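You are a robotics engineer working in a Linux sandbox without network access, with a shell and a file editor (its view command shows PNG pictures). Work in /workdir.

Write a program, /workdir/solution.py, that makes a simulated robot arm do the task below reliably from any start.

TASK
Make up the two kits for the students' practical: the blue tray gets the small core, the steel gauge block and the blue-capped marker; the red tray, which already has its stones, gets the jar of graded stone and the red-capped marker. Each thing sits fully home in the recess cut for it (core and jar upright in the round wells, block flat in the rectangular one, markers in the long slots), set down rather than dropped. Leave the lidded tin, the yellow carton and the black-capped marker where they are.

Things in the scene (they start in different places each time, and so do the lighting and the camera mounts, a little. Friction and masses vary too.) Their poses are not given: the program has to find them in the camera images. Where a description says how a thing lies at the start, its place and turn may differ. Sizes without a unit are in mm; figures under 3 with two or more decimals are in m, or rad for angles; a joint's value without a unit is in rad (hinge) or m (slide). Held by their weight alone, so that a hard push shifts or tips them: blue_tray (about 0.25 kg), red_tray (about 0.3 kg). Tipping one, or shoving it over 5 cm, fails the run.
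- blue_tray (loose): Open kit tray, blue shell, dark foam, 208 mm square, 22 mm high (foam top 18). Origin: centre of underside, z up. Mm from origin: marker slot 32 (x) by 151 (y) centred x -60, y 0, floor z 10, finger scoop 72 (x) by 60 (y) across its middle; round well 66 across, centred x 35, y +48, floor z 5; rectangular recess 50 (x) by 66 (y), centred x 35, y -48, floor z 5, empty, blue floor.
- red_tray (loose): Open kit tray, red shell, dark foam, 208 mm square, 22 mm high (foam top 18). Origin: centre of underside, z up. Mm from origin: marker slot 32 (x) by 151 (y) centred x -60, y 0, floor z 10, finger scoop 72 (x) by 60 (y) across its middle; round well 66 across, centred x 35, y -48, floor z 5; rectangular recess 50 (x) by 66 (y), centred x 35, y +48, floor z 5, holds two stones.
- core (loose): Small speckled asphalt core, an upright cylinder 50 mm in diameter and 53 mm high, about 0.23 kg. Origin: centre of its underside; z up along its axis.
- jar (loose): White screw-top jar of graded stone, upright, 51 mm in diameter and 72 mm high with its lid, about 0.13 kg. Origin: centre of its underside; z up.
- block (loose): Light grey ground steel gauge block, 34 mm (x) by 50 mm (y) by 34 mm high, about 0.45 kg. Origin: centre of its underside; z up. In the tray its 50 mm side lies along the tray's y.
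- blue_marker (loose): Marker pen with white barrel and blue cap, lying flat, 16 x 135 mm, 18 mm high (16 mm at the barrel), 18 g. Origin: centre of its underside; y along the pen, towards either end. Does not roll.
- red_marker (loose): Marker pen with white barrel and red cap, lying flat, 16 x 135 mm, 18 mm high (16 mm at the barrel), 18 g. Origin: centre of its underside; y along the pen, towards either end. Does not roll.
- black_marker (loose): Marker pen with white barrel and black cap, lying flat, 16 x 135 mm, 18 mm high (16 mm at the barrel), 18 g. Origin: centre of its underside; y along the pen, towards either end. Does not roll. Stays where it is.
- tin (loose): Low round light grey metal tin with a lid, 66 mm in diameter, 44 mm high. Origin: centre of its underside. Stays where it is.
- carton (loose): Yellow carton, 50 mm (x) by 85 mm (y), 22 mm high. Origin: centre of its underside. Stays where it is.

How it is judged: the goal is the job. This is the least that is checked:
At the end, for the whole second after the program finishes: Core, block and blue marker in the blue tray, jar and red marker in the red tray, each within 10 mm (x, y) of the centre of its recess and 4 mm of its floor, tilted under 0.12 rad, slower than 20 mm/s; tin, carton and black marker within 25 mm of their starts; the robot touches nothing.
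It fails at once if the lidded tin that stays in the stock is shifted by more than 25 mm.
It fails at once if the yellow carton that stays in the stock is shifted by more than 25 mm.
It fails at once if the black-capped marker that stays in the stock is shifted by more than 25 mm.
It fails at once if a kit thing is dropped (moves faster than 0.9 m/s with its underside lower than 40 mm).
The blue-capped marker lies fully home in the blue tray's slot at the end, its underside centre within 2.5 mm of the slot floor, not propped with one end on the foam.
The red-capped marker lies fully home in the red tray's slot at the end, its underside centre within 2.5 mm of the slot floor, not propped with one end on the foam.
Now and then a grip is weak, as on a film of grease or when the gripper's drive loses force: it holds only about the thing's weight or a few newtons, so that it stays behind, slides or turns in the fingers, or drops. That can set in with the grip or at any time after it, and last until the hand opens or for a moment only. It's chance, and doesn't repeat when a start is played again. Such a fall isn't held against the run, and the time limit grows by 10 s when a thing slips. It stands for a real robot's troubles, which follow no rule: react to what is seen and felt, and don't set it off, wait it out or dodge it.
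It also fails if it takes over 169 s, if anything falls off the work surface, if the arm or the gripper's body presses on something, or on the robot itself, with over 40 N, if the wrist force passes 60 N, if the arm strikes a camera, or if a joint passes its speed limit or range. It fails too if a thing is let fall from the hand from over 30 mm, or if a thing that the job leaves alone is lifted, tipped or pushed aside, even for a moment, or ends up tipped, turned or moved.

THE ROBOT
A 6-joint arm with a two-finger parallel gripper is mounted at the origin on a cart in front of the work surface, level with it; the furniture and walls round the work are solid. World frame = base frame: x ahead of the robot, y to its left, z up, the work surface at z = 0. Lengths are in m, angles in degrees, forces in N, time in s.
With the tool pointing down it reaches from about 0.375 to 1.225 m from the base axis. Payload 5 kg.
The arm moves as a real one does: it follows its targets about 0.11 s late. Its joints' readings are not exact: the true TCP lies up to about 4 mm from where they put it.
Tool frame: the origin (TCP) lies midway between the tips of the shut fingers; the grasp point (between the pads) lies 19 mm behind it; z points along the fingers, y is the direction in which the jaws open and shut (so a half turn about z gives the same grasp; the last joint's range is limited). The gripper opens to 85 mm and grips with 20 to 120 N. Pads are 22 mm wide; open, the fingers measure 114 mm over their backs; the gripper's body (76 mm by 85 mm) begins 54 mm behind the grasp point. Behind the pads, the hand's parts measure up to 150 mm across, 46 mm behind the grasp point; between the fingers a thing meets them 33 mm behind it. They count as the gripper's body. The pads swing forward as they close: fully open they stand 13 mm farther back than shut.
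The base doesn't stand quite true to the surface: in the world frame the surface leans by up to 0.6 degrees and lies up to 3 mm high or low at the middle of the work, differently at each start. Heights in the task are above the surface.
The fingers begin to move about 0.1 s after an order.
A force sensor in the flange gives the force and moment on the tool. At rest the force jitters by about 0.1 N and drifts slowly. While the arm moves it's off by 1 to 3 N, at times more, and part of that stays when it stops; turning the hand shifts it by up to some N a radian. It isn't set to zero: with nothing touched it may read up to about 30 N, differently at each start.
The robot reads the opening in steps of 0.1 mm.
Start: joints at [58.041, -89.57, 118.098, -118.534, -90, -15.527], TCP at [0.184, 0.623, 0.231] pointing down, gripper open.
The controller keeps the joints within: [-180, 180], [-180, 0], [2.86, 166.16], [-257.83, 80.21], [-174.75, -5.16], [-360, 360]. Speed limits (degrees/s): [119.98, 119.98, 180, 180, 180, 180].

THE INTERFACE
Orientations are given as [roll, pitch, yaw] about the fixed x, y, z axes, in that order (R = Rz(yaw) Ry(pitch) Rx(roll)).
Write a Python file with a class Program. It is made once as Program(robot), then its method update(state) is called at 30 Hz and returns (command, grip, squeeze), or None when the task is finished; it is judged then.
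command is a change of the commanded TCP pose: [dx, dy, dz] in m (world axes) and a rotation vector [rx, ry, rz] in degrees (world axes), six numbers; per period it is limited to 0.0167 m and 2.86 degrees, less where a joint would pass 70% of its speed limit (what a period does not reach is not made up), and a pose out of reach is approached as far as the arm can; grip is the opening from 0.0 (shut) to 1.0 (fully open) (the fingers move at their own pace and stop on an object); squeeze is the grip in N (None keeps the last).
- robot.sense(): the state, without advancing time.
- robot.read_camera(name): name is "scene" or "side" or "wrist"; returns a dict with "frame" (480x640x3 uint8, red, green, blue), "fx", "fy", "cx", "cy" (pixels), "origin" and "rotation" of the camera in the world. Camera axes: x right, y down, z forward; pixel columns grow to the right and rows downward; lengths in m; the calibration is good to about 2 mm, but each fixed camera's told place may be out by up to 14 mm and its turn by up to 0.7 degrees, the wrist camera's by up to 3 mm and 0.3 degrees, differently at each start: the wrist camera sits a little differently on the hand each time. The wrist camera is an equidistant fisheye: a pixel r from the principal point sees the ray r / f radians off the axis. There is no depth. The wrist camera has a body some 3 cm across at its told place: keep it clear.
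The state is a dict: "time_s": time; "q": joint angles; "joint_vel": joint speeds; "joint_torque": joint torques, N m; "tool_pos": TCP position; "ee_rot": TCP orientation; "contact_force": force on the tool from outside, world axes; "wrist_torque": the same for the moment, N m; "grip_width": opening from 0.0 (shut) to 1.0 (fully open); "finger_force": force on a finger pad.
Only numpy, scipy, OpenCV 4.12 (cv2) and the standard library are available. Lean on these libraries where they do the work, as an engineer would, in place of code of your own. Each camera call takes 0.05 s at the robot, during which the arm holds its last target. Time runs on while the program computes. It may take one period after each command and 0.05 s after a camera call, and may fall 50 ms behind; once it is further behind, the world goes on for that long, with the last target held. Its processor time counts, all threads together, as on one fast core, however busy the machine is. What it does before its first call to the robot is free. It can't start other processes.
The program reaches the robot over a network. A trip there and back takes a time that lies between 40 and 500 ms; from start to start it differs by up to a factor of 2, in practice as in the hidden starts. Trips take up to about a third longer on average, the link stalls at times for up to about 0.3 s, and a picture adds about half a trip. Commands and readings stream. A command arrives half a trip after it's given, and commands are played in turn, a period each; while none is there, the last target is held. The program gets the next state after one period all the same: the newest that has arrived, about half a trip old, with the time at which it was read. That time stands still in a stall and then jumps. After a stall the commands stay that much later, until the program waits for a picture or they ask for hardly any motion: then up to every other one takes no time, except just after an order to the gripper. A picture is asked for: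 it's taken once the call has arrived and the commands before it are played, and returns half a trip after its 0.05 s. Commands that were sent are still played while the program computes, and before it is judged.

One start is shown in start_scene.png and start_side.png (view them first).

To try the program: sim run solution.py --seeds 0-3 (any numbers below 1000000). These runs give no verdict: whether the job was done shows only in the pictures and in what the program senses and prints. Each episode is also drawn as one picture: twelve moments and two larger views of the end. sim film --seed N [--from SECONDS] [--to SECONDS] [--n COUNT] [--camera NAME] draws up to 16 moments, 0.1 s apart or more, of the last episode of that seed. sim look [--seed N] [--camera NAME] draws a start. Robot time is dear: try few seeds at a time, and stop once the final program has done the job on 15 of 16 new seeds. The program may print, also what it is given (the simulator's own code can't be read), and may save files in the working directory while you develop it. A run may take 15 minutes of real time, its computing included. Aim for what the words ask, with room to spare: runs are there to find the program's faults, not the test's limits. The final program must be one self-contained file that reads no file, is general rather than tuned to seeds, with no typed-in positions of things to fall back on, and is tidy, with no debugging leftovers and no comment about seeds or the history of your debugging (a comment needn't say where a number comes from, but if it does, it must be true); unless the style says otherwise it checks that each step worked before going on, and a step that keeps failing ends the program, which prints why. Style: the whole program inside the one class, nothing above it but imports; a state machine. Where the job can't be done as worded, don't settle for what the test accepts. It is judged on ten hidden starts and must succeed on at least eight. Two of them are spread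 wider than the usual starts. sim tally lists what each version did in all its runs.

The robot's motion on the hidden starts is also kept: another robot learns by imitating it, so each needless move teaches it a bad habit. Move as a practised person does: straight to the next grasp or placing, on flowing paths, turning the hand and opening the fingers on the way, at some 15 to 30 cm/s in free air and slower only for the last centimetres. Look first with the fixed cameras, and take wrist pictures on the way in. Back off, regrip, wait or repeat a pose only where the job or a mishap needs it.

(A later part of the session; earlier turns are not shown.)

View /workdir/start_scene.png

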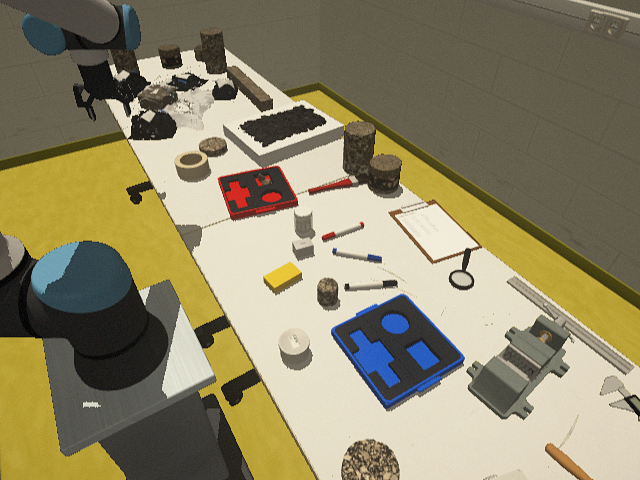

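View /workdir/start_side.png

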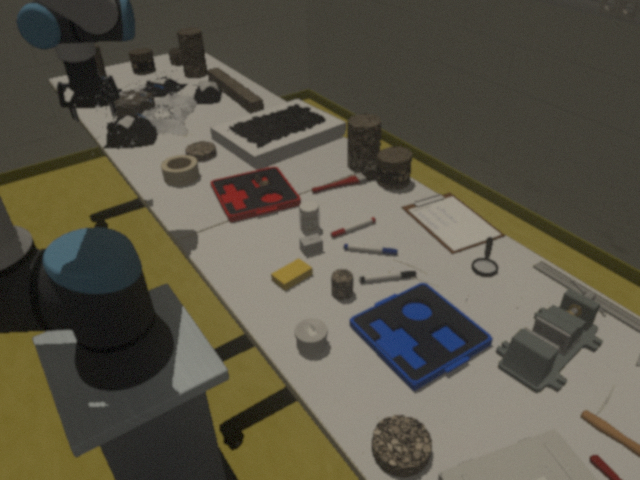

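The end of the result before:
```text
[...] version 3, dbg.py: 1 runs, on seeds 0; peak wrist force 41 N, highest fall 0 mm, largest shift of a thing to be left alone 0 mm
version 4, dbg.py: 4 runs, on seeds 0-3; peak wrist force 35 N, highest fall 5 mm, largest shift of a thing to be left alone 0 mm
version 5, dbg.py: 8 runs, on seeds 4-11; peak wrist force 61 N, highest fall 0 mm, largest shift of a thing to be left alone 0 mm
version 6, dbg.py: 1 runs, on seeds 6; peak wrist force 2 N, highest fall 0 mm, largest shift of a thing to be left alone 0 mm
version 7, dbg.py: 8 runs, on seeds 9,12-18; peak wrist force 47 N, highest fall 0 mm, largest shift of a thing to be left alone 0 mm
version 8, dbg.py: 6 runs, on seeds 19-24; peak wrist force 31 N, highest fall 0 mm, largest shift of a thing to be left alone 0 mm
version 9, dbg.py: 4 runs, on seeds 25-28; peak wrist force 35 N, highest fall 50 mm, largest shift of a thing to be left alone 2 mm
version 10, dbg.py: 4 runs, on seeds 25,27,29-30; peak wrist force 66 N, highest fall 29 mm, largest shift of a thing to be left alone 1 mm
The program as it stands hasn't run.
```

```bash
cd /workdir && sed -n 520,880p solution.py
```

```bash
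cd /workdir && sed -n 880,1240p solution.py
```

```bash
cd /workdir && grep -v " see " o.txt; cat tr.py
```

```text
            yield self.command()
            if done():
                return True
            left -= not self.stale
        return False

    def let_go(self, opening):
        self.opening = opening
        yield from self.wait(lambda: self.width() > opening - .006 and self.state["finger_force"] < 1, 1.5)

    def width(self):
        return self.state["grip_width"] * self.STROKE

    def dropped(self):
        """Whether the fingers have closed through the thing's place; until then, keep note of where it is."""
        if self.width() > .9 * self.load.width:
            self.thing.last_seen = self.state["tool_pos"] + self.rotation @ self.load.offset
        return self.width() < .6 * self.load.width

    def weakened(self):
        """True once, when the pads' force has first fallen off."""
        if self.load.weak or self.state["finger_force"] > self.SQUEEZE / 2:
            return False
        self.load.weak = self.load.suspect = True
        return True

    def overlap(self):
        """How far the held thing can slide down before it leaves the pads."""
        return self.thing.size[2] - self.KIT[self.thing.name][2]

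    def yaw(self):
        return np.arctan2(self.rotation[0, 1], -self.rotation[1, 1])

    # ------------------------------------------------------------------ models

    def make_things(self):
        """Each thing has convex parts (vertex clouds) whose outlines show in a picture."""
        turn = np.linspace(0, 2 * np.pi, 32, endpoint=False)

        def rings(*sections):
            return np.vstack([np.c_[r * np.cos(turn), r * np.sin(turn), np.full(32, z)] for r, z in sections])

        def box(x, y, *heights):
            return np.array(list(itertools.product((-x / 2, x / 2), (-y / 2, y / 2), heights)))

        def thing(shape, colour, size, *parts):
            middle = np.array([0, 0, size[2] / 2])
            return SimpleNamespace(
                shape=shape, colour=colour, size=np.array(size), parts=parts, middle=middle, anchor=middle,
                skin=parts[0][::2] if shape == "can" else parts[0], base=np.eye(4),
                white=np.zeros((0, 3)) if colour else np.vstack([rings((size[0] / 2 - .004, size[2]))[::4], middle]),
                known=False, placed=False, checked=False, unsettled=False, last_seen=None, tries=0)

        def tray(colour, side):
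            t = thing("tray", colour, (.208, .208, .022), box(.208, .208, 0, .022))
            t.recesses = {"slot": np.array([-.060, 0, .010]), "well": np.array([.035, side * .048, .005]),
                          "rectangle": np.array([.035, -side * .048, .005])}
            t.anchor, t.rims = t.recesses["well"], self.recess_rims(t.recesses)
            return t

        def pen(colour):
            t = thing("pen", colour, (.016, .135, .016), box(.016, .135, 0, .016))
            t.anchor = np.array([0, .048, .008])
            t.skin = np.vstack([box(.016, length, 0) for length in np.arange(.135, 0, -.024)])
            t.white = np.array([(0, y, .010) for y in (-.047, -.025, 0, .012, .020)])
            return t

        things = {
            "blue_tray": tray("blue", 1),
            "red_tray": tray("red", -1),
            "carton": thing("box", "yellow", (.050, .085, .022), box(.050, .085, 0, .022)),
            "core": thing("can", "speckled", (.050, .050, .053), rings((.0245, 0), (.0245, .053))),
            "jar": thing("can", None, (.051, .051, .072),
                         rings((.0245, 0), (.0255, .004), (.0255, .052), (.0242, .072)), rings((.024, .072))),
            "blue_marker": pen("blue"),
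            "red_marker": pen("red"),
            "tin": thing("can", None, (.066, .066, .044), rings((.032, 0), (.033, .043)), rings((.0328, .044))),
            "block": thing("box", None, (.034, .050, .034), box(.034, .050, 0, .034), box(.034, .050, .034)),
            "black_marker": pen("dark"),
        }
        for i, (name, t) in enumerate(things.items()):
            t.name, t.index = name, self.ARM[-1] + 1 + 6 * i + np.arange(6)
        return things

    @staticmethod
    def recess_rims(recesses):
        """Points on the floor edges of a tray's recesses, with their outward normals."""
        points, normals = [], []

        def add(recess, offsets, outward):
            points.append(recesses[recess] + np.c_[offsets, np.zeros(len(offsets))])
            normals.append(np.broadcast_to(outward, (len(offsets), 2)))

        turn = np.linspace(0, 2 * np.pi, 16, endpoint=False)
        circle = np.c_[np.cos(turn), np.sin(turn)]
        add("well", .033 * circle, circle)
        for s in (-1, 1):
            add("rectangle", [(s * .025, y) for y in (-.02, 0, .02)], (s, 0))
            add("rectangle", [(x, s * .033) for x in (-.012, 0, .012)], (0, s))
            add("slot", [(s * .016, y) for y in (-.063, -.045, .045, .063)], (s, 0))
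            add("slot", [(s * .036, y) for y in (-.018, 0, .018)], (s, 0))
            add("slot", [(x, s * .0755) for x in (-.006, .006)], (0, s))
            add("slot", [(x, s * .030) for x in (-.026, .026)], (0, s))
        return np.vstack(points), np.vstack(normals)

    def outline(self, thing, eye):
        """Edge points seen from `eye`, and the edges' directions there (thing's frame)."""
        if thing.shape == "pen":
            return self.pen_outline(eye)
        ahead = thing.middle - eye
        ahead /= np.linalg.norm(ahead)
        right = np.array([1, 1e-6, 0]) - ahead[0] * ahead
        right /= np.linalg.norm(right)
        axes = np.array([right, np.cross(ahead, right), ahead])
        points, tangents = [], []
        for part, count in zip(thing.parts, (28, 20)):
            rays = (part - eye) @ axes.T
            flat = rays[:, :2] / rays[:, 2:]
            loop = cv2.convexHull(flat.astype(np.float32), returnPoints=False)[:, 0]
            loop = np.append(loop, loop[0])
            lengths = np.linalg.norm(np.diff(flat[loop], axis=0), axis=1)
            run = np.cumsum(lengths)
            at = (np.arange(count) + .5) / count * run[-1]
            side = np.searchsorted(run, at)
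            edge = np.diff(part[loop], axis=0)[side]
            points.append(part[loop[side + 1]] - edge * ((run[side] - at) / lengths[side])[:, None])
            tangents.append(edge / np.linalg.norm(edge, axis=1, keepdims=True))
        if thing.shape == "tray":
            rim, outward = thing.rims
            rim = rim.copy()
            rim[((eye - rim)[:, :2] * outward).sum(1) > 0, 2] = self.FOAM   # a near wall hides the floor's edge
            points.append(rim)
            tangents.append(np.c_[outward[:, 1], -outward[:, 0], np.zeros(len(rim))])
        return np.vstack(points), np.vstack(tangents)

    # A marker's edges in mm: (across, along, towards the eye, direction across, direction along).
    # First the coloured cap and end plug, then the white barrel.
    PEN_EDGES = np.array(
        [(s * 8.2, y, 0, 0, -s) for s in (-1, 1) for y in (36, 46, 56, -61)]
        + [(x, y, 7, s, 0) for x in (-3, 0, 3) for y, s in ((30.3, -1), (-56.3, 1))]
        + [(x, -66, 7, -1, 0) for x in (-2, 2)] + [(x, 67.5, 5, 1, 0) for x in (-2, 2)]
        + [(s * 8, y, 0, 0, s) for s in (-1, 1) for y in (-48, -31, -14, 3, 20)])
    PEN_TIP, PEN_BARREL = slice(16, 18), slice(18, None)

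    def pen_outline(self, eye):
        x, z = np.array([eye[0], eye[2] - .008]) / np.hypot(eye[0], eye[2] - .008)
        axes = np.array([(z, 0, -x), (0, 1, 0), (x, 0, z)])
        points = self.PEN_EDGES[:, :3] / 1e3
        if eye[1] > .067:
            points[self.PEN_TIP, 2] *= -1
        return points @ axes + (0, 0, .008), self.PEN_EDGES[:, 3:] @ axes[:2]

    @staticmethod
    def pad_setback(opening):
        """How far the fingertips stand behind the TCP at an opening."""
        return .0567 - np.sqrt(.0567 ** 2 - (opening / 2 - .0055) ** 2)

    def hand_parts(self, opening):
        """Convex vertex clouds that enclose the hand (tool frame)."""
        def layer(x, inner, outer, z):
            return np.array(list(itertools.product((-x, x), (inner, (inner + outer) / 2, outer), [z])))

        half, tip = opening / 2, -self.pad_setback(opening)
        pad = np.vstack([layer(.011, half, half + .0145, tip - up) for up in (0, .030)])
        links = np.vstack([layer(.018, half, half + .022, tip - .040), layer(.020, half / 2, half / 3 + .061, -.065),
                           layer(.020, 0, .075, -.110)])
        palm = np.vstack([layer(.014, -.043, .043, -.073), layer(.038, -.043, .043, -.102),
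                          layer(.038, -.043, .043, -.125)])
        return [pad, links, pad * (1, -1, 1), links * (1, -1, 1), palm]

    def hand_points(self, opening):
        points = np.vstack(self.hand_parts(opening))
        return points[points[:, 2] > -.08]

    # ---------------------------------------------------------------- geometry

    @staticmethod
    def matrix(angles):
        return Rotation.from_euler("xyz", angles, degrees=True).as_matrix()

    @staticmethod
    def rodrigues(vector):
        return cv2.Rodrigues(np.asarray(vector, float))[0]

    @staticmethod
    def angle(a, b):
        return np.arccos(np.clip(((a * b).sum() - 1) / 2, -1, 1))

    @staticmethod
    def heading(rotation):
        """The turn about the vertical that is nearest to a rotation."""
        return np.arctan2(rotation[1, 0] - rotation[0, 1], rotation[0, 0] + rotation[1, 1])

    @staticmethod
    def wrap(angle):
        return (angle + np.pi) % (2 * np.pi) - np.pi

    @staticmethod
    def pointing_down(yaw):
        return np.array([(np.cos(yaw), np.sin(yaw), 0), (np.sin(yaw), -np.cos(yaw), 0), (0, 0, -1)])

    def bench_z(self, points):
        height, slope_x, slope_y = self.x[self.PLANE]
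        return height + slope_x * (points[..., 0] - .55) + slope_y * points[..., 1]

    def to_arm(self, point):
        """From bench coordinates (height above the bench) to those of the arm's readings."""
        return point + (0, 0, self.bench_z(point)) - self.x[self.ARM[:3]]

    def from_arm(self, point):
        return point - (0, 0, self.bench_z(point)) + self.x[self.ARM[:3]]

    def from_tool(self, view, points):
        """From the tool frame, as it stood in a wrist picture, to bench coordinates."""
        turn = self.rodrigues(self.x[self.ARM_TURN] + self.x[self.ARM[3:]])
        return points @ (turn @ view.tool).T + self.from_arm(view.tcp)

    def pose(self, thing, x=None):
        """Rotation and position of a thing in bench coordinates."""
        change = (self.x if x is None else x)[thing.index]
        return self.rodrigues(change[3:]) @ thing.base[:3, :3], thing.base[:3, 3] + change[:3]

    def body(self, thing):
        rotation, position = self.pose(thing)
        return thing.parts[0] @ rotation.T + position

    def set_pose(self, thing, rotation, position, sigma):
        """Forget what the filter knew of a thing and start again from the given pose."""
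        thing.base[:3, :3], thing.base[:3, 3], thing.known = rotation, position, True
        self.restart(thing.index, sigma)

    def loosen(self, thing, distance=.004):
        """Allow for a thing having been moved about that far over the bench."""
        self.cov[thing.index, thing.index] += np.square([distance, distance, 0, 0, 0, 8 * distance])

    def restart(self, index, sigma):
        self.x[index] = self.cov[index] = self.cov[:, index] = 0
        self.cov[index, index] = np.square(sigma)

    def clearance(self, points, other):
        """Horizontal distance from points to a thing's footprint (negative inside)."""
        rotation, position = self.pose(other)
        if other.shape == "can" and rotation[2, 2] > .9:
            return np.hypot(points[..., 0] - position[0], points[..., 1] - position[1]) - other.size[0] / 2
        centre, sides, angle = cv2.minAreaRect(self.body(other)[:, :2].astype(np.float32) * 1e3)
        local = (points[..., :2] - np.array(centre) / 1e3) @ self.rodrigues((0, 0, np.radians(angle)))[:2, :2]
        u, v = np.abs(local[..., 0]) - sides[0] / 2e3, np.abs(local[..., 1]) - sides[1] / 2e3
        return np.hypot(np.maximum(u, 0), np.maximum(v, 0)) + np.minimum(np.maximum(u, v), 0)

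    def project(self, view, points, x=None, shifts=None):
        """Pixels (column + i row) of points in bench coordinates; one row per shift if shifts are given."""
        x = self.x if x is None else x
        error = x[self.CAMERAS[view.name]]
        origin, rotation = view.origin + view.rotation @ error[:3], view.rotation @ self.rodrigues(error[3:6])
        focal = float(view.focal * (1 + error[6]))
        if view.name == "wrist":
            turn = self.rodrigues(x[self.ARM_TURN] + x[self.ARM[3:]])
            origin, rotation = view.tcp + x[self.ARM[:3]] + turn @ (origin - view.tcp), turn @ rotation
        height, slope_x, slope_y = x[self.PLANE]
        to_camera = np.array([[1, 0, slope_x], [0, 1, slope_y], [0, 0, 1]]) @ rotation
        rays = points @ to_camera + ((0, 0, height - .55 * slope_x) - origin) @ rotation
        u, v, depth = rays[..., 0], rays[..., 1], rays[..., 2]
        if shifts is not None:
            u, v, depth = map(np.add.outer, (shifts @ to_camera).T.astype(np.float32), rays.T.astype(np.float32))
        if view.name == "wrist":
            off_axis = np.sqrt(u * u + v * v) + 1e-9
            scale = np.arctan2(off_axis, depth) / off_axis * focal
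        else:
            scale = focal / depth
        pixels = np.empty(u.shape, np.result_type(u, 1j))
        pixels.real, pixels.imag = u * scale + view.centre.real, v * scale + view.centre.imag
        return pixels

    # ---------------------------------------------------------------- pictures

    def look(self, name):
        """Take a picture; a view holds the camera's pose and white-balanced colour and edge maps."""
        shot = self.robot.read_camera(name)
        self.state = self.robot.sense()
        view = SimpleNamespace(name=name, focal=shot["fx"], centre=complex(shot["cx"], shot["cy"]),
                               origin=np.array(shot["origin"]), rotation=self.matrix(shot["rotation"]),
                               blind=np.zeros(shot["frame"].shape[:2], np.uint8))
        wrist = name == "wrist"
        coarse = shot["frame"][::8, ::8].reshape(-1, 3).astype(np.float32)
        white = np.median(coarse[coarse.min(1) >= np.percentile(coarse.min(1), 85 if wrist else 75)], axis=0)
        image = cv2.GaussianBlur(shot["frame"].astype(np.float32), (5, 5), .7)
        r, g, b = (plane / level for plane, level in zip(cv2.split(image), white))

        def ramp(value, low, high):
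            return np.clip((value - low) / (high - low), 0, 1)

        grey = np.log(r + g + b + .15)
        window = np.ones((13, 13) if wrist else (3, 3))
        colourless = np.log(np.minimum(np.minimum(r, g), b) + .05)
        darkest, lightest = (cv2.morphologyEx(colourless, how, window) for how in (cv2.MORPH_OPEN, cv2.MORPH_CLOSE))
        maps = {"red": ramp((r - np.maximum(g, b)) / (r + .08), .1, .45), "blue": ramp((b - r) / (b + .08), .1, .45),
                "yellow": ramp((np.minimum(r, g) - b) / (g + .08), .1, .45)}
        plain = ramp(maps["red"] + maps["blue"] + maps["yellow"], 1, .6)
        maps["dark"] = -darkest / .7 * plain
        maps["speckled"] = ramp(lightest - darkest, .1, .45) * plain if wrist else maps["dark"]
        view.ink = 1 - plain + ramp(maps["dark"], 1.4 if wrist else 1.2, 2)
        view.contrast = {"red": 3 * (r - g), "blue": 3 * (b - r), "yellow": 2 * (g - b), "dark": -grey,
                         "speckled": -grey, None: grey}
        xx = xy = yy = 0
        for plane in (grey, .7 * np.log((r + g + .1) / (2 * b + .1))):      # brightness and tint
            gx, gy = cv2.Sobel(plane, -1, 1, 0, scale=1 / 8), cv2.Sobel(plane, -1, 0, 1, scale=1 / 8)
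            xx, xy, yy = xx + gx * gx, xy + gx * gy, yy + gy * gy
        xx, xy, yy = (cv2.GaussianBlur(m, (7, 7), 1.5 if wrist else .6) for m in (xx, xy, yy))
        power = xx + yy + (.004 if wrist else .015) ** 2
        view.grain = ((xx - yy) / power, 2 * xy / power)        # edge direction as a doubled angle
        view.maps = {**maps, None: (xx + yy) / power}
        if wrist:
            if self.mount is None:      # the first picture is taken at rest
                self.mount = (self.rotation.T @ view.rotation, (view.origin - self.position) @ self.rotation)
            view.tool = view.rotation @ self.mount[0].T
            view.tcp = view.origin - view.tool @ self.mount[1]
            self.restart(self.ARM, [.001] * 3 + [.0015] * 3)
            for part in self.hand_parts(self.width()):
                self.cover(view.blind, view, self.from_tool(view, part), 4)
            if self.load:
                held = self.thing.parts[0] @ self.load.rotation.T + self.load.offset
                self.cover(view.blind, view, self.from_tool(view, held), 12)
        return view

    def observe(self, subject=None):
        """Take a wrist picture and track everything in it, plainest first. Returns the subject's score."""
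        self.view = self.look("wrist")
        others = [t for t in self.things.values() if t.known and t is not subject]
        for thing in sorted(others, key=lambda t: t.colour in (None, "speckled", "dark")):
            score = self.follow(thing)
            if thing.placed and score is not None:
                thing.checked = score > 0 and self.is_home(thing)
        return subject and self.follow(subject)

    def follow(self, thing):
        """Track a thing in the latest wrist picture; if it is not at its place, see if it was pushed a little."""
        score = self.track(self.view, thing)
        if score == 0:
            before = self.x, self.cov.copy()
            self.loosen(thing, .013)
            score = self.track(self.view, thing) or 0
            if score < .6:
                (self.x, self.cov), score = before, 0
        return score

    def take_hold(self, view):
        """Note how the thing sits in the hand, and how a strip of its surface looks from the wrist."""
        thing = self.thing
        rotation, position = self.pose(thing)
        # Closing has squared and centred it between the pads.
        middle = (self.to_arm(position + rotation @ thing.middle) - self.position) @ self.rotation * (1, 0, 1)
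        rotation = self.square_up(self.rotation.T @ rotation)
        offset = middle - rotation @ thing.middle
        eye = self.mount[1]
        planes = ConvexHull(thing.parts[0] @ rotation.T + offset).equations
        rays = np.stack(np.meshgrid(np.arange(-.05, .08, .0008), np.linspace(-.3, .3, 7) * self.width(), 0), -1)
        rays = rays.reshape(-1, 3) - eye
        slope = rays @ planes[:, :3].T
        reach = -(planes[:, :3] @ eye + planes[:, 3]) / np.where(slope == 0, 1e-12, slope)
        enter, leave = np.where(slope < 0, reach, -9).max(1), np.where(slope > 0, reach, 9).min(1)
        strip = (eye + enter[:, None] * rays)[enter < leave]
```

```text
        strip = (eye + enter[:, None] * rays)[enter < leave]
        self.load = SimpleNamespace(
            rotation=rotation, offset=offset, width=self.width(), force=self.state["finger_force"],
            strip=(strip - offset) @ rotation, weak=False, suspect=False, retries=0,
            looks=self.appearance(view, self.project(view, self.from_tool(view, strip))))
        thing.known, thing.last_seen = False, position

    def appearance(self, view, pixels):
        """Unit vectors, one per row of pixels, of the edge directions and cross edges there.

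        Both ignore which side of an edge is the lighter, for that changes with the background.
        """
        if not hasattr(view, "cross_edges"):
            edges = np.abs(cv2.Sobel(cv2.GaussianBlur(view.contrast[None], (5, 5), .8), -1, 0, 1, scale=1 / 8))
            edges /= edges + .01
            view.cross_edges = edges - cv2.blur(edges, (1, 13))
        parts = (np.concatenate([self.sample(m, pixels) for m in maps], -1) for maps in (view.grain, [view.cross_edges]))
        return np.concatenate([p / (np.linalg.norm(p, axis=-1, keepdims=True) + 1e-9) for p in parts], -1) / 2 ** .5

    def check_load(self):
        """Compare the held thing with how it looked when gripped: has it slid or turned between the pads?"""
        view, thing, load = self.view, self.thing, self.load
        pivot = np.array([0, 0, -.012])

        def best_fit(pitches, along, down):
            slides = np.stack(np.meshgrid(along, 0, down), -1).reshape(-1, 3)
            fits = []
            for pitch in np.radians(pitches):
                turn = self.rodrigues((0, pitch, 0))
                rotation, offset = turn @ load.rotation, pivot + turn @ (load.offset - pivot)
                points = self.from_tool(view, load.strip @ rotation.T + offset)
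                scores = self.appearance(view, self.project(view, points, shifts=slides @ view.tool.T)) @ load.looks
                fits.append((scores.max() - .15 * abs(pitch), rotation, offset + slides[scores.argmax()]))
            return max(fits, key=lambda fit: fit[0])

        near = np.array([-.0005, 0, .0005])
        same = best = best_fit([0], near, near)
        if same[0] < .7:
            along, down = (np.arange(-.02, .02, .001), [0, .002]) if thing.shape == "pen" else (
                near, np.arange(-.002, self.overlap(), .001))
            best = best_fit(np.arange(-36, 37, 4), along, down)
        self.fit = same[0], *best
        if best[0] > max(same[0] + .1, .4):
            self.report(f"the {thing.name} has shifted in the fingers")
            load.rotation, load.offset, load.suspect = best[1], best[2], True
        load.doubt = self.overlap() if best[0] < .4 else .006 if load.suspect else .002

    @staticmethod
    def sample(image, pixels, border=0):
        where = np.ascontiguousarray(pixels, np.complex64).view(np.float32).reshape(-1, pixels.shape[-1], 2)
        mode = cv2.INTER_NEAREST if image.dtype == np.uint8 else cv2.INTER_LINEAR
        return cv2.remap(image, where, None, mode, borderValue=border).reshape(pixels.shape)

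    def cover(self, mask, view, points, margin):
        pixels = self.project(view, points)
        hull = cv2.convexHull(np.c_[pixels.real, pixels.imag].round().astype(np.int32))
        cv2.fillConvexPoly(mask, hull, 1)
        cv2.polylines(mask, [hull], True, 1, 2 * margin + 1)

    def hidden(self, view, thing):
        """Mask of the pixels where the hand or a taller thing may cover `thing`."""
        mask = view.blind.copy()
        top = self.body(thing)[:, 2].max() if thing.known else thing.size[2]
        for other in self.things.values():
            if other.known and other is not thing and self.body(other)[:, 2].max() > top + .002:
                self.cover(mask, view, self.body(other), 2 if view.name == "wrist" else 1)
        return mask

    def match(self, view, thing, rotation, positions, mask):
        """How well the thing's outline fits the picture at each position (up to 1), and the share in view."""
        eye = (view.origin - positions.mean(0)) @ rotation
        points, tangents = self.outline(thing, eye)
        count = len(points)
        pixels = self.project(view, np.vstack([points, points + .001 * tangents, thing.white]) @ rotation.T,
                              shifts=positions)
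        edge, white = pixels[:, :count], pixels[:, 2 * count:]
        normals = (pixels[:, count:2 * count] - edge) * -1j
        normals *= 1 / (np.abs(normals) + 1e-9)
        fit = None
        if thing.colour:
            reach = float(.003 * view.focal / np.linalg.norm(eye) + .5) * normals
            image = view.maps[thing.colour]
            fit = np.clip(self.sample(image, edge - reach) - self.sample(image, edge + reach), -1, 1)
        if thing.shape == "pen" or not thing.colour:
            doubled = normals * normals
            grain = self.sample(view.grain[0], edge) * doubled.real + self.sample(view.grain[1], edge) * doubled.imag
            if thing.colour:
                fit[:, self.PEN_BARREL] = np.maximum(grain, fit)[:, self.PEN_BARREL]
            else:               # on the bare bench a pale thing has no dark or coloured rim
                fit = grain if view.name == "wrist" else grain - .5 * self.sample(view.ink, edge)
        seen = self.sample(mask, edge, 1) == 0
        share = seen.mean(1)
        score = (fit * seen).mean(1) / np.maximum(share, .85)
        if len(thing.white):
            score -= (self.sample(view.ink, white) * (self.sample(mask, white, 1) == 0)).mean(1)
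        return score, share

    def polish(self, views, masks, thing, rotation, position, radius, swing, step):
        """Best (score, rotation, position) on a small grid of shifts and turns about a guess."""
        line = np.linspace(-radius, radius, 2 * int(np.ceil(radius / step)) + 1)
        positions = position + np.stack(np.meshgrid(line, line, 0), -1).reshape(-1, 3)
        round_thing = thing.shape == "can" and rotation[2, 2] > .9
        turns = 0 if round_thing else int(round(swing * thing.size.max() / 2 / step))
        best = (-1., rotation, position)
        for turn in np.linspace(-swing, swing, 2 * turns + 1) if turns else [0]:
            turned = self.rodrigues((0, 0, turn)) @ rotation
            score = np.mean([self.match(v, thing, turned, positions, m)[0] for v, m in zip(views, masks)], axis=0)
            if score.max() > best[0]:
                best = (score.max(), turned, positions[score.argmax()])
        return best

    def candidates(self, view, thing, mask, area, lying, count):
        """The best few coarse (score, rotation, position) for a thing lying in some way on an area."""
        step = .008 if thing.shape == "tray" else .004
        rest = -(thing.parts[0] @ lying[2]).min()
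        spots = np.stack(np.meshgrid(np.arange(*area[:2], step), np.arange(*area[2:], step),
                                     rest + lying[2] @ thing.anchor), -1)[:, :, 0]
        if view.name == "wrist":
            spots[..., 2] += np.minimum(self.ground(spots), self.FOAM)
        pixels = self.project(view, spots)
        if thing.colour:
            likely = self.sample(view.maps[thing.colour], pixels) > .8
        else:
            likely = self.sample(view.ink, pixels) < .5
            if view.name != "wrist":
                likely &= self.sample(cv2.dilate(view.maps[None], np.ones((7, 7))), pixels) > .6
        if thing.shape == "tray":
            likely = cv2.erode(likely.astype(np.uint8), np.ones((3, 3))) > 0
        spots = spots[likely & (self.sample(mask, pixels, 1) == 0)]
        for other in self.obstacles(view, thing):
            spots = spots[self.clearance(spots, other) > min(thing.size[0] / 2 - .008, .02)]
        if not len(spots):
            return []
        span = np.pi if thing.shape == "box" else 1e-3 if thing.shape == "can" and lying[2, 2] > .9 else 2 * np.pi
        pitch = {"pen": np.pi / 30, "tray": np.pi / 24}.get(thing.shape, np.pi / 10)
        rotations = [self.rodrigues((0, 0, yaw)) @ lying for yaw in np.arange(0, span, pitch)]
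        scores = np.array([self.match(view, thing, r, spots - r @ thing.anchor, mask)[0] for r in rotations])
        found = []
        while len(found) < count and scores.max() > (found[0][0] - .2 if found else .1):
            i, j = np.unravel_index(scores.argmax(), scores.shape)
            found.append((scores[i, j], rotations[i], spots[j] - rotations[i] @ thing.anchor))
            scores[:, np.linalg.norm(spots - spots[j], axis=1) < .02] = -1
        return found

    def obstacles(self, view, thing):
        """The things whose place a sought thing cannot share. A fallen one may lie on the low ones."""
        return [other for other in self.things.values() if other.known and other is not thing
                and (view.name != "wrist" or other.size[2] > .03)]

    def is_free(self, view, thing, rotation, position):
        points = np.vstack([thing.skin, thing.middle]) @ rotation.T + position
        return all(self.clearance(points, other).min() > -.008 for other in self.obstacles(view, thing))

    def search(self, views, thing, area):
        """The best (score, rotation, position) for a thing standing on an area of the bench."""
        masks = [self.hidden(view, thing) for view in views]
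        step, swing = {"tray": (.008, .09), "pen": (.004, .07)}.get(thing.shape, (.004, .22))
        best = (-1., None, None)
        for _, rotation, position in self.candidates(views[0], thing, masks[0], area, np.eye(3),
                                                     1 if thing.shape == "tray" else 4):
            found = self.polish(views, masks, thing, rotation, position, step, swing, step / 2.5)
            if found[0] > best[0] and self.is_free(views[0], thing, *found[1:]):
                best = found
        return best

    def settle(self, view, mask, thing, rotation, position):
        """Improve a guess at a fallen thing's pose, tilts included, keeping it resting on what is under it."""
        def attempt(turned, middle, step):
            line = np.arange(-3, 4) * step
            positions = middle - turned @ thing.middle + np.stack(np.meshgrid(line, line, 0), -1).reshape(-1, 3)
            for _ in range(2):      # slide along the line of sight until it rests
                skin = thing.skin @ turned.T + positions[:, None]
                lift = (self.ground(skin, .002) - skin[..., 2]).max(1)
                sight = view.origin - positions - turned @ thing.middle
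                positions += sight * (lift / sight[:, 2])[:, None]
            scores = self.match(view, thing, turned, positions, mask)[0]
            lean = turned[:, np.abs(turned[2]).argmax()][:2]
            if np.linalg.norm(lean) > .005:     # a tilted thing needs a support on either side of its middle
                skin = thing.skin @ turned.T + positions[:, None]
                touching = skin[..., 2] - self.ground(skin, -.002) < .012 * np.linalg.norm(lean)
                side = ((thing.skin - thing.middle) @ turned.T)[:, :2] @ lean > 0
                scores -= .06 + .15 * ~((touching & side).any(1) & (touching & ~side).any(1))
            return scores.max(), turned, positions[scores.argmax()]

        best = attempt(rotation, position + rotation @ thing.middle, .002)
        for angle, step in ((.24, .002), (.12, .002), (.12, .0015), (.06, .001), (.03, .001), (.015, .0007)):
            for axis in (0, 2) if thing.shape == "pen" else (0, 1, 2):
                _, rotation, position = best
                for sign in (-1, 1):
                    turned = rotation @ self.rodrigues(np.eye(3)[axis] * sign * angle)
                    best = max(best, attempt(turned, position + rotation @ thing.middle, step), key=lambda b: b[0])
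        return best

    def find_fallen(self, thing, near, span):
        """Search the latest wrist picture round a place for a thing that may lie anyhow. True if found."""
        view = self.view
        mask = view.blind.copy()
        for other in self.obstacles(view, thing):
            self.cover(mask, view, self.body(other), 2)
        axes, floor = self.recess(thing)
        guesses = [self.polish([view], [mask], thing, axes @ self.rodrigues((0, 0, yaw)), floor, .008, .15, .002)
                   for yaw in ((0, np.pi) if thing.shape == "pen" else (0,))]
        best = max((self.settle(view, mask, thing, *guess[1:]) for guess in guesses), key=lambda b: b[0])
        ways = [np.eye(3)] + ([] if thing.shape == "pen" else [self.rodrigues((np.pi / 2, 0, 0))])
        tile = span / 1.5
        corners = (np.arange(3) - 1.5) * tile
        for lying in ways:
            if best[0] > .7:
                break
            guesses = []
            for x, y in itertools.product(near[0] + corners, near[1] + corners):
                guesses += self.candidates(view, thing, mask, (x, x + tile, y, y + tile), lying, 2)
            for guess in sorted(guesses, key=lambda g: -g[0])[:3]:
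                best = max(best, self.settle(view, mask, thing, *guess[1:]), key=lambda b: b[0])
        self.fit = best
        if best[0] > .45:
            self.set_pose(thing, *best[1:], self.SET_DOWN)
            self.track(view, thing)
            if thing.name == "jar" and best[1][2, 2] < .7:
                self.find_lid(view, mask, thing)
        return thing.known

    def find_lid(self, view, mask, jar):
        """Turn a toppled jar's pose end for end if the joint of its lid shows at the other end."""
        rotation, position = self.pose(jar)
        eye = (view.origin - position) @ rotation
        turn, along = np.meshgrid(np.arctan2(eye[1], eye[0]) + np.linspace(-.9, .9, 30), np.linspace(.054, .061, 8))

        def joint(heights):
            points = np.stack([.025 * np.cos(turn), .025 * np.sin(turn), heights], -1)
            pixels = self.project(view, points @ rotation.T + position)
            steps = np.diff(self.sample(view.contrast[None], pixels), axis=0) * (self.sample(mask, pixels[1:], 1) == 0)
            return np.abs(np.median(steps, axis=1)).max()

        if joint(jar.size[2] - along) > joint(along):
            self.set_pose(jar, rotation * (1, -1, -1), position + jar.size[2] * rotation[:, 2], self.SET_DOWN)

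    def find_stock(self, views):
        """Look for the trays, and between them for the stock, in the fixed cameras' pictures."""
        def accept(thing, score, rotation, position):
            if score > .4:
                self.set_pose(thing, rotation, position, self.ON_BENCH)
                for view in views:
                    self.track(view, thing)
                self.loosen(thing, .0015)       # the fixed cameras' pixels are coarse

        trays = [self.things["blue_tray"], self.things["red_tray"]]
        for tray in (t for t in trays if not t.known):
            accept(tray, *self.search(views[:1], tray, self.BENCH))
        if not all(tray.known for tray in trays):
            return
        area = (*self.BENCH[:2], *np.sort([self.pose(tray)[1][1] for tray in trays]) + (-.05, .05))
        # Plain things first, so that they mask the others; of two that look alike the better fit chooses first.
        for names in (["carton"], ["core"], ["jar", "tin"], ["blue_marker"], ["red_marker"], ["block"], ["black_marker"]):
            fits = [(self.things[name], self.search(views, self.things[name], area)) for name in names]
            for thing, fit in sorted(fits, key=lambda pair: -pair[1][0]):
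                if fit[0] > 0 and not self.is_free(views[0], thing, *fit[1:]):
                    fit = self.search(views, thing, area)
                accept(thing, *fit)

    def edge_offsets(self, image, signed, pixels, normals, reach):
        """Distance along each normal to the nearest clear edge, and how clear it is (0 to 1)."""
        offsets = np.arange(-reach - 1.5, reach + 1.6, .5)
        profile = self.sample(image, pixels[:, None] + normals[:, None] * offsets)
        slope = (profile[:, :-4] - profile[:, 4:]) / 2
        slope = np.maximum(slope, 0) if signed else np.abs(slope)
        offsets = offsets[2:-2]
        clear = slope / (slope + (.1 if signed else .01))
        peak = (slope[:, 1:-1] >= slope[:, :-2]) & (slope[:, 1:-1] > slope[:, 2:])
        merit = peak * clear[:, 1:-1] * np.exp(-.5 * (offsets[1:-1] / reach) ** 2)
        row, k = np.arange(len(pixels)), merit.argmax(1) + 1
        left, middle, right = slope[row, k - 1], slope[row, k], slope[row, k + 1]
        fraction = np.clip(.5 * (left - right) / np.minimum(left - 2 * middle + right, -1e-9), -.5, .5)
        return offsets[k] + .5 * fraction, clear[row, k] * (merit.max(1) > .2)

    def track(self, view, thing):
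        """Find a known thing near its expected place and update the filter with its edges.

        Returns the score of the fit, 0 if the thing is not there, or None if it is out of view.
        """
        rotation, position = self.pose(thing)
        mask = self.hidden(view, thing)
        points, tangents = self.outline(thing, (view.origin - position) @ rotation)

        def predict(x, local):
            r, p = self.pose(thing, x)
            return self.project(view, local @ r.T + p, x)

        share = np.mean(self.sample(mask, predict(self.x, points), 1) == 0)
        if share < (.25 if thing.shape == "tray" else .6):
            return None
        index = np.r_[thing.index, self.CAMERAS[view.name], self.PLANE]
        if view.name == "wrist":
            index = np.r_[index, self.ARM_TURN, self.ARM]
        edges = self.linearise(predict, points, tangents, index)
        prior = self.cov[np.ix_(index, index)]
        spread = np.sqrt(((edges.jacobian @ prior) * edges.jacobian).sum(1).max())
        radius = np.clip(3 * spread * np.linalg.norm(view.origin - position) / view.focal, .003, .04)
        if radius > .025 and share < .4:
            return None
        swing = min(3 * np.sqrt(prior[5, 5]), .3)
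        while radius:
            step = max(radius / (5 if thing.colour else 10), .001)
            score, rotation, position = self.polish([view], [mask], thing, rotation, position, radius, swing, step)
            radius, swing = (step, min(swing, 2 * step / thing.size.max())) if step > .002 else (0, 0)
        score /= min(share / .85, 1)
        if score < .4:
            return 0.
        noise = (1.3 if thing.colour else 1.8) * (1 if view.name == "wrist" else 1.5)
        self.absorb(view, thing.colour, edges, self.project(view, points @ rotation.T + position), mask, (4, 2.5), noise)
        return score

    def calibrate_on_fingers(self, view):
        """Learn how the wrist camera sits on the hand from the edges of the open pads."""
        half, tip = self.width() / 2 + .0007, -self.pad_setback(self.width())
        points, tangents = [], []
        for s in (-1, 1):
            points += [(.0105, s * (half + y), tip) for y in (.002, .0035, .005)]
            points += [(x, s * half, tip) for x in (-.004, 0, .004, .007)]
            points += [(-.0105, s * half, tip - z) for z in (.008, .014, .020, .026)]
            tangents += [(0, 1, 0)] * 3 + [(s, 0, 0)] * 4 + [(0, 0, s)] * 4

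        def predict(x, local):
            return self.project(view, local @ view.tool.T + view.tcp, x)

        edges = self.linearise(predict, np.array(points), np.array(tangents), self.CAMERAS["wrist"])
        self.absorb(view, "dark", edges, edges.pixels, np.zeros_like(view.blind), (14, 5, 2.5), 1.5)

    def linearise(self, predict, points, tangents, index):
        """Where edge points are expected, and how they move along their normals with part of the state."""
        pixels = predict(self.x, points)
        normals = -1j * (predict(self.x, points + .001 * tangents) - pixels)
        normals /= np.abs(normals) + 1e-12
        nudges = np.eye(len(self.x))[index] * 1e-5
        jacobian = np.stack([((predict(self.x + d, points) - pixels) / normals).real for d in nudges], 1) / 1e-5
        return SimpleNamespace(predict=predict, points=points, index=index, pixels=pixels, normals=normals,
                               jacobian=jacobian)

    def absorb(self, view, colour, edges, guess, mask, reaches, noise):
        """Kalman update with the edges found near `guess`, re-measured as the fit closes in; outliers fade."""
        index, jacobian = edges.index, edges.jacobian
        prior = self.cov[np.ix_(index, index)]
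        for reach in reaches:
            offset, clear = self.edge_offsets(view.contrast[colour], colour, guess, edges.normals, reach)
            clear *= self.sample(mask, guess, 1) == 0
            residual = ((guess - edges.pixels) / edges.normals).real + offset
            for _ in range(3):
                weight = clear / (1 + (offset / (.5 * reach)) ** 2) ** 2 / noise ** 2
                info = jacobian.T @ (weight[:, None] * jacobian)
                gain = np.linalg.inv(np.eye(len(index)) + info @ prior)
                pull = gain @ jacobian.T @ (weight * residual)
                offset = residual - jacobian @ prior @ pull
            x = self.x + self.cov[:, index] @ pull
            guess = edges.predict(x, edges.points)
        self.x = x
        self.cov = self.cov - self.cov[:, index] @ gain @ info @ self.cov[index]
        self.cov = (self.cov + self.cov.T) / 2
```

```text
seed 25: ran (78.53 s, 2.48 s of it while the program computed)
  peaks (forces smoothed over 0.04 s; joint_speed as a share of its limit): {'wrist_N': 25.5, 'joint_speed': 0.5}
  printed:
       8.7 s    load 0.64 best 0.64 [-0.5  0.   1. ] doubt 2
      10.2 s    early -1.2
      10.5 s  the jar is set down
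      15.6 s    FORCED DROP core z 69
      15.8 s    WEAK 0.0
      16.1 s  the core slipped out of the fingers
      17.0 s    fallen 0.79 up [-0.41 -0.    0.91] at [537. 288.  24.] cpu 0.24
      17.0 s  the core is found
      19.9 s  the grip on the core is 61 mm wide
      25.7 s    load 0.12 best 0.16 [ 4.7  0.  -2.2] doubt 32
      29.3 s  the core touched down 9 mm early
      29.3 s    early 8.6
      30.1 s    load 0.10 best 0.17 [ 4.7  0.  -2.2] doubt 32
      33.7 s    early 8.6
      34.0 s  the core is set down
      35.1 s    fallen 0.84 up [-0.65 -0.76  0.  ] at [542. 381.  35.] cpu 0.33
      35.1 s  the core is found
      42.6 s    load 0.67 best 0.67 [0. 0. 0.] doubt 2
      44.4 s    early -4.3
      44.7 s  the core is set down
      47.0 s    fallen 0.81 up [-0.  0.  1.] at [528. 364.   5.] cpu 0.06
      47.0 s  the core is home
      50.6 s    FORCED DROP block z 59
      50.8 s    WEAK 0.0
      51.1 s  the block slipped out of the fingers
      52.0 s    fallen 0.82 up [0. 0. 1.] at [515. 170.   0.] cpu 0.32
      52.0 s  the block is found
      56.5 s    load 0.62 best 0.62 [-0.5  0.   1. ] doubt 2
      57.7 s    early 0.2
      58.0 s  the block is set down
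      62.8 s    FORCED DROP blue_marker z 61
      63.1 s    WEAK 0.0
      63.3 s  the blue_marker slipped out of the fingers
      64.3 s    fallen 0.79 up [-0.  0.  1.] at [433. 327.  18.] cpu 0.07
      64.3 s  the blue_marker is found
      67.2 s    load 0.81 best 0.81 [0. 0. 0.] doubt 2
      68.2 s    early 2.6
      68.4 s  the blue_marker is set down
      74.5 s    load 0.53 best 0.53 [ 0.  0. -0.] doubt 2
      75.7 s    early 0.6
      76.0 s  the red_marker is set down
      77.0 s  both kits are made up
        jar [ 0.9  0.  -0.1] True
        core [ 2.2  2.8 -0.1] True
        block [ 2.5 -0.6 -0. ] True
        blue_marker [ 0.1  0.2 -0. ] True
        red_marker [ 1.2  0.5 -0. ] True
       wrist [ 2.  -1.1  0.4  0.3 -0.2  4.  -1.4] plane [ 1.4 -5.7 -1.2 -2.  -2.8 -6. ]
    KEY 75783
seed 27: stopped at 15.07 s: the arm or the gripper's body pressed on something with over 40 N (15.07 s, 2.22 s of it while the program computed)
  peaks (forces smoothed over 0.04 s; joint_speed as a share of its limit): {'wrist_N': 40.12, 'joint_speed': 0.41}
  printed:
       6.9 s    FORCED DROP jar z 72
       7.1 s    WEAK 0.0
       7.6 s  the grip on the jar has weakened
       7.8 s    load 0.04 best 0.21 [4.9 0.  3.5] doubt 42
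       8.3 s  the jar slipped out of the fingers
       9.1 s    fallen 0.73 up [ 0.9  -0.43  0.  ] at [404. 202.  26.] cpu 0.97
       9.1 s  the jar is found
      11.3 s  the jar is not where it was expected
      12.0 s    fallen 0.71 up [-0.95  0.33 -0.01] at [423.  76.  26.] cpu 0.88
      12.0 s  the jar is found
seed 29: ran (56.28 s, 2.23 s of it while the program computed)
  peaks (forces smoothed over 0.04 s; joint_speed as a share of its limit): {'wrist_N': 23.54, 'joint_speed': 0.5}
  printed:
       7.3 s    FORCED DROP jar z 78
       7.5 s    WEAK 6.6
       7.8 s  the jar slipped out of the fingers
       8.6 s    fallen 0.81 up [-0.11  0.95  0.28] at [481. 308.  28.] cpu 0.90
       8.6 s  the jar is found
      15.7 s    load 0.49 best 0.50 [0. 0. 1.] doubt 2
      16.8 s    early 1.3
      17.1 s  the jar is set down
      21.4 s    FORCED DROP core z 60
      21.6 s    WEAK 1.3
      21.9 s  the core slipped out of the fingers
      22.8 s    fallen 0.98 up [0. 0. 1.] at [547. -72.   0.] cpu 0.19
      22.8 s  the core is found
      26.5 s    load 0.93 best 0.93 [0. 0. 0.] doubt 2
      27.8 s    early -0.6
      28.1 s  the core is set down
      32.3 s    FORCED DROP block z 95
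      32.5 s    WEAK 3.0
      32.8 s  the block slipped out of the fingers
      33.6 s    fallen 0.91 up [0. 0. 1.] at [ 510. -232.   18.] cpu 0.31
      33.6 s  the block is found
      38.1 s    load 0.99 best 0.99 [0. 0. 0.] doubt 2
      39.2 s    early 0.5
      39.5 s  the block is set down
      45.0 s    load 0.68 best 0.68 [ 0.  0. -0.] doubt 2
      46.3 s    early 0.1
      46.5 s  the blue_marker is set down
      52.2 s    load 0.62 best 0.62 [0. 0. 0.] doubt 2
      53.5 s    early -0.5
      53.8 s  the red_marker is set down
      54.9 s  both kits are made up
        jar [-2.8  2.4  0. ] True
        core [-1.2  0.7  0. ] True
        block [2.3 0.7 0. ] True
        blue_marker [ 0.   0.1 -0. ] True
        red_marker [ 2.9 -0.9 -0. ] True
       wrist [-0.4 -1.9  1.3 -0.1  1.1  1.7  1.8] plane [ 0.8 -2.3 -7.2  5.3  2.2 -9.1]
    KEY 107580
seed 30: stopped at 69.82 s: the force at the wrist passed 60 N (69.82 s, 2.68 s of it while the program computed)
  peaks (forces smoothed over 0.04 s; joint_speed as a share of its limit): {'wrist_N': 66.52, 'joint_speed': 0.55}
  printed:
       6.8 s    FORCED DROP jar z 75
       7.0 s    WEAK 5.9
       7.3 s  the jar slipped out of the fingers
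       8.1 s    fallen 0.81 up [-0.27  0.96  0.  ] at [560. 229.  26.] cpu 0.89
       8.1 s  the jar is found
      17.8 s    load 0.36 best 0.36 [-0.5  0.   0. ] doubt 42
      22.1 s    early 2.6
      22.4 s  the jar is set down
      26.3 s    FORCED DROP core z 16
      26.5 s    WEAK 1.5
      27.0 s  the grip on the core has weakened
      33.3 s    load 0.90 best 0.90 [0. 0. 0.] doubt 2
      34.4 s    early 0.3
      34.7 s  the core is set down
      39.9 s    FORCED DROP block z 91
      40.1 s    WEAK 5.6
      40.4 s  the block slipped out of the fingers
      41.1 s    fallen 0.87 up [0.07 0.24 0.97] at [ 557. -307.   13.] cpu 0.08
      41.1 s  the block is found
      45.1 s    load 0.55 best 0.58 [ 0.  0. -2.] doubt 2
      45.8 s    early 3.7
      46.1 s  the block is set down
      47.1 s    fallen 0.94 up [0. 0. 1.] at [ 558. -287.    5.] cpu 0.09
      47.1 s  the block is home
      51.3 s    FORCED DROP blue_marker z 79
      51.5 s    WEAK 7.4
      51.7 s  the blue_marker slipped out of the fingers
      52.5 s    fallen 0.60 up [0. 0. 1.] at [ 458. -131.    0.] cpu 0.23
      52.5 s  the blue_marker is found
      58.1 s    load 0.62 best 0.60 [ 0.  0. -0.] doubt 2
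      59.5 s    early -0.4
      59.7 s  the red_marker is set down
      62.3 s  the blue_marker is not where it was expected
      62.9 s    fallen 0.64 up [0. 0. 1.] at [ 574. -124.   22.] cpu 0.43
      62.9 s  the blue_marker is found
      65.5 s  the grip on the blue_marker is 0 mm wide
      66.9 s  the blue_marker is not where it was expected
      67.5 s    fallen 0.87 up [0. 0. 1.] at [ 557. -155.   22.] cpu 0.37
      67.5 s  the blue_marker is found
seed 25 drawn, picture: /workdir/pics/film_53_25.png
seed 27 drawn, picture: /workdir/pics/film_53_27.png
seed 29 drawn, picture: /workdir/pics/film_53_29.png
seed 30 drawn, picture: /workdir/pics/film_53_30.png
4 run
import sys,numpy as np
from show import L
shots,log=L(sys.argv[1]); a,b=map(float,sys.argv[2:4]); st=int(sys.argv[4]) if len(sys.argv)>4 else 1
np.set_printoptions(precision=1,suppress=True,linewidth=200)
for l in [l for l in log if a<l['time_s']<b][::st]:
    print('%.2f %-7s'%(l['time_s'],l['phase']),l['tool_pos']*1e3,'cz %.1f'%(l['cmd'][2]*1e3),l['contact_force'],'w %.1f/%.0f f %.1f'%(l['grip_width']*85,l['opening']*1e3,l['finger_force']))
```

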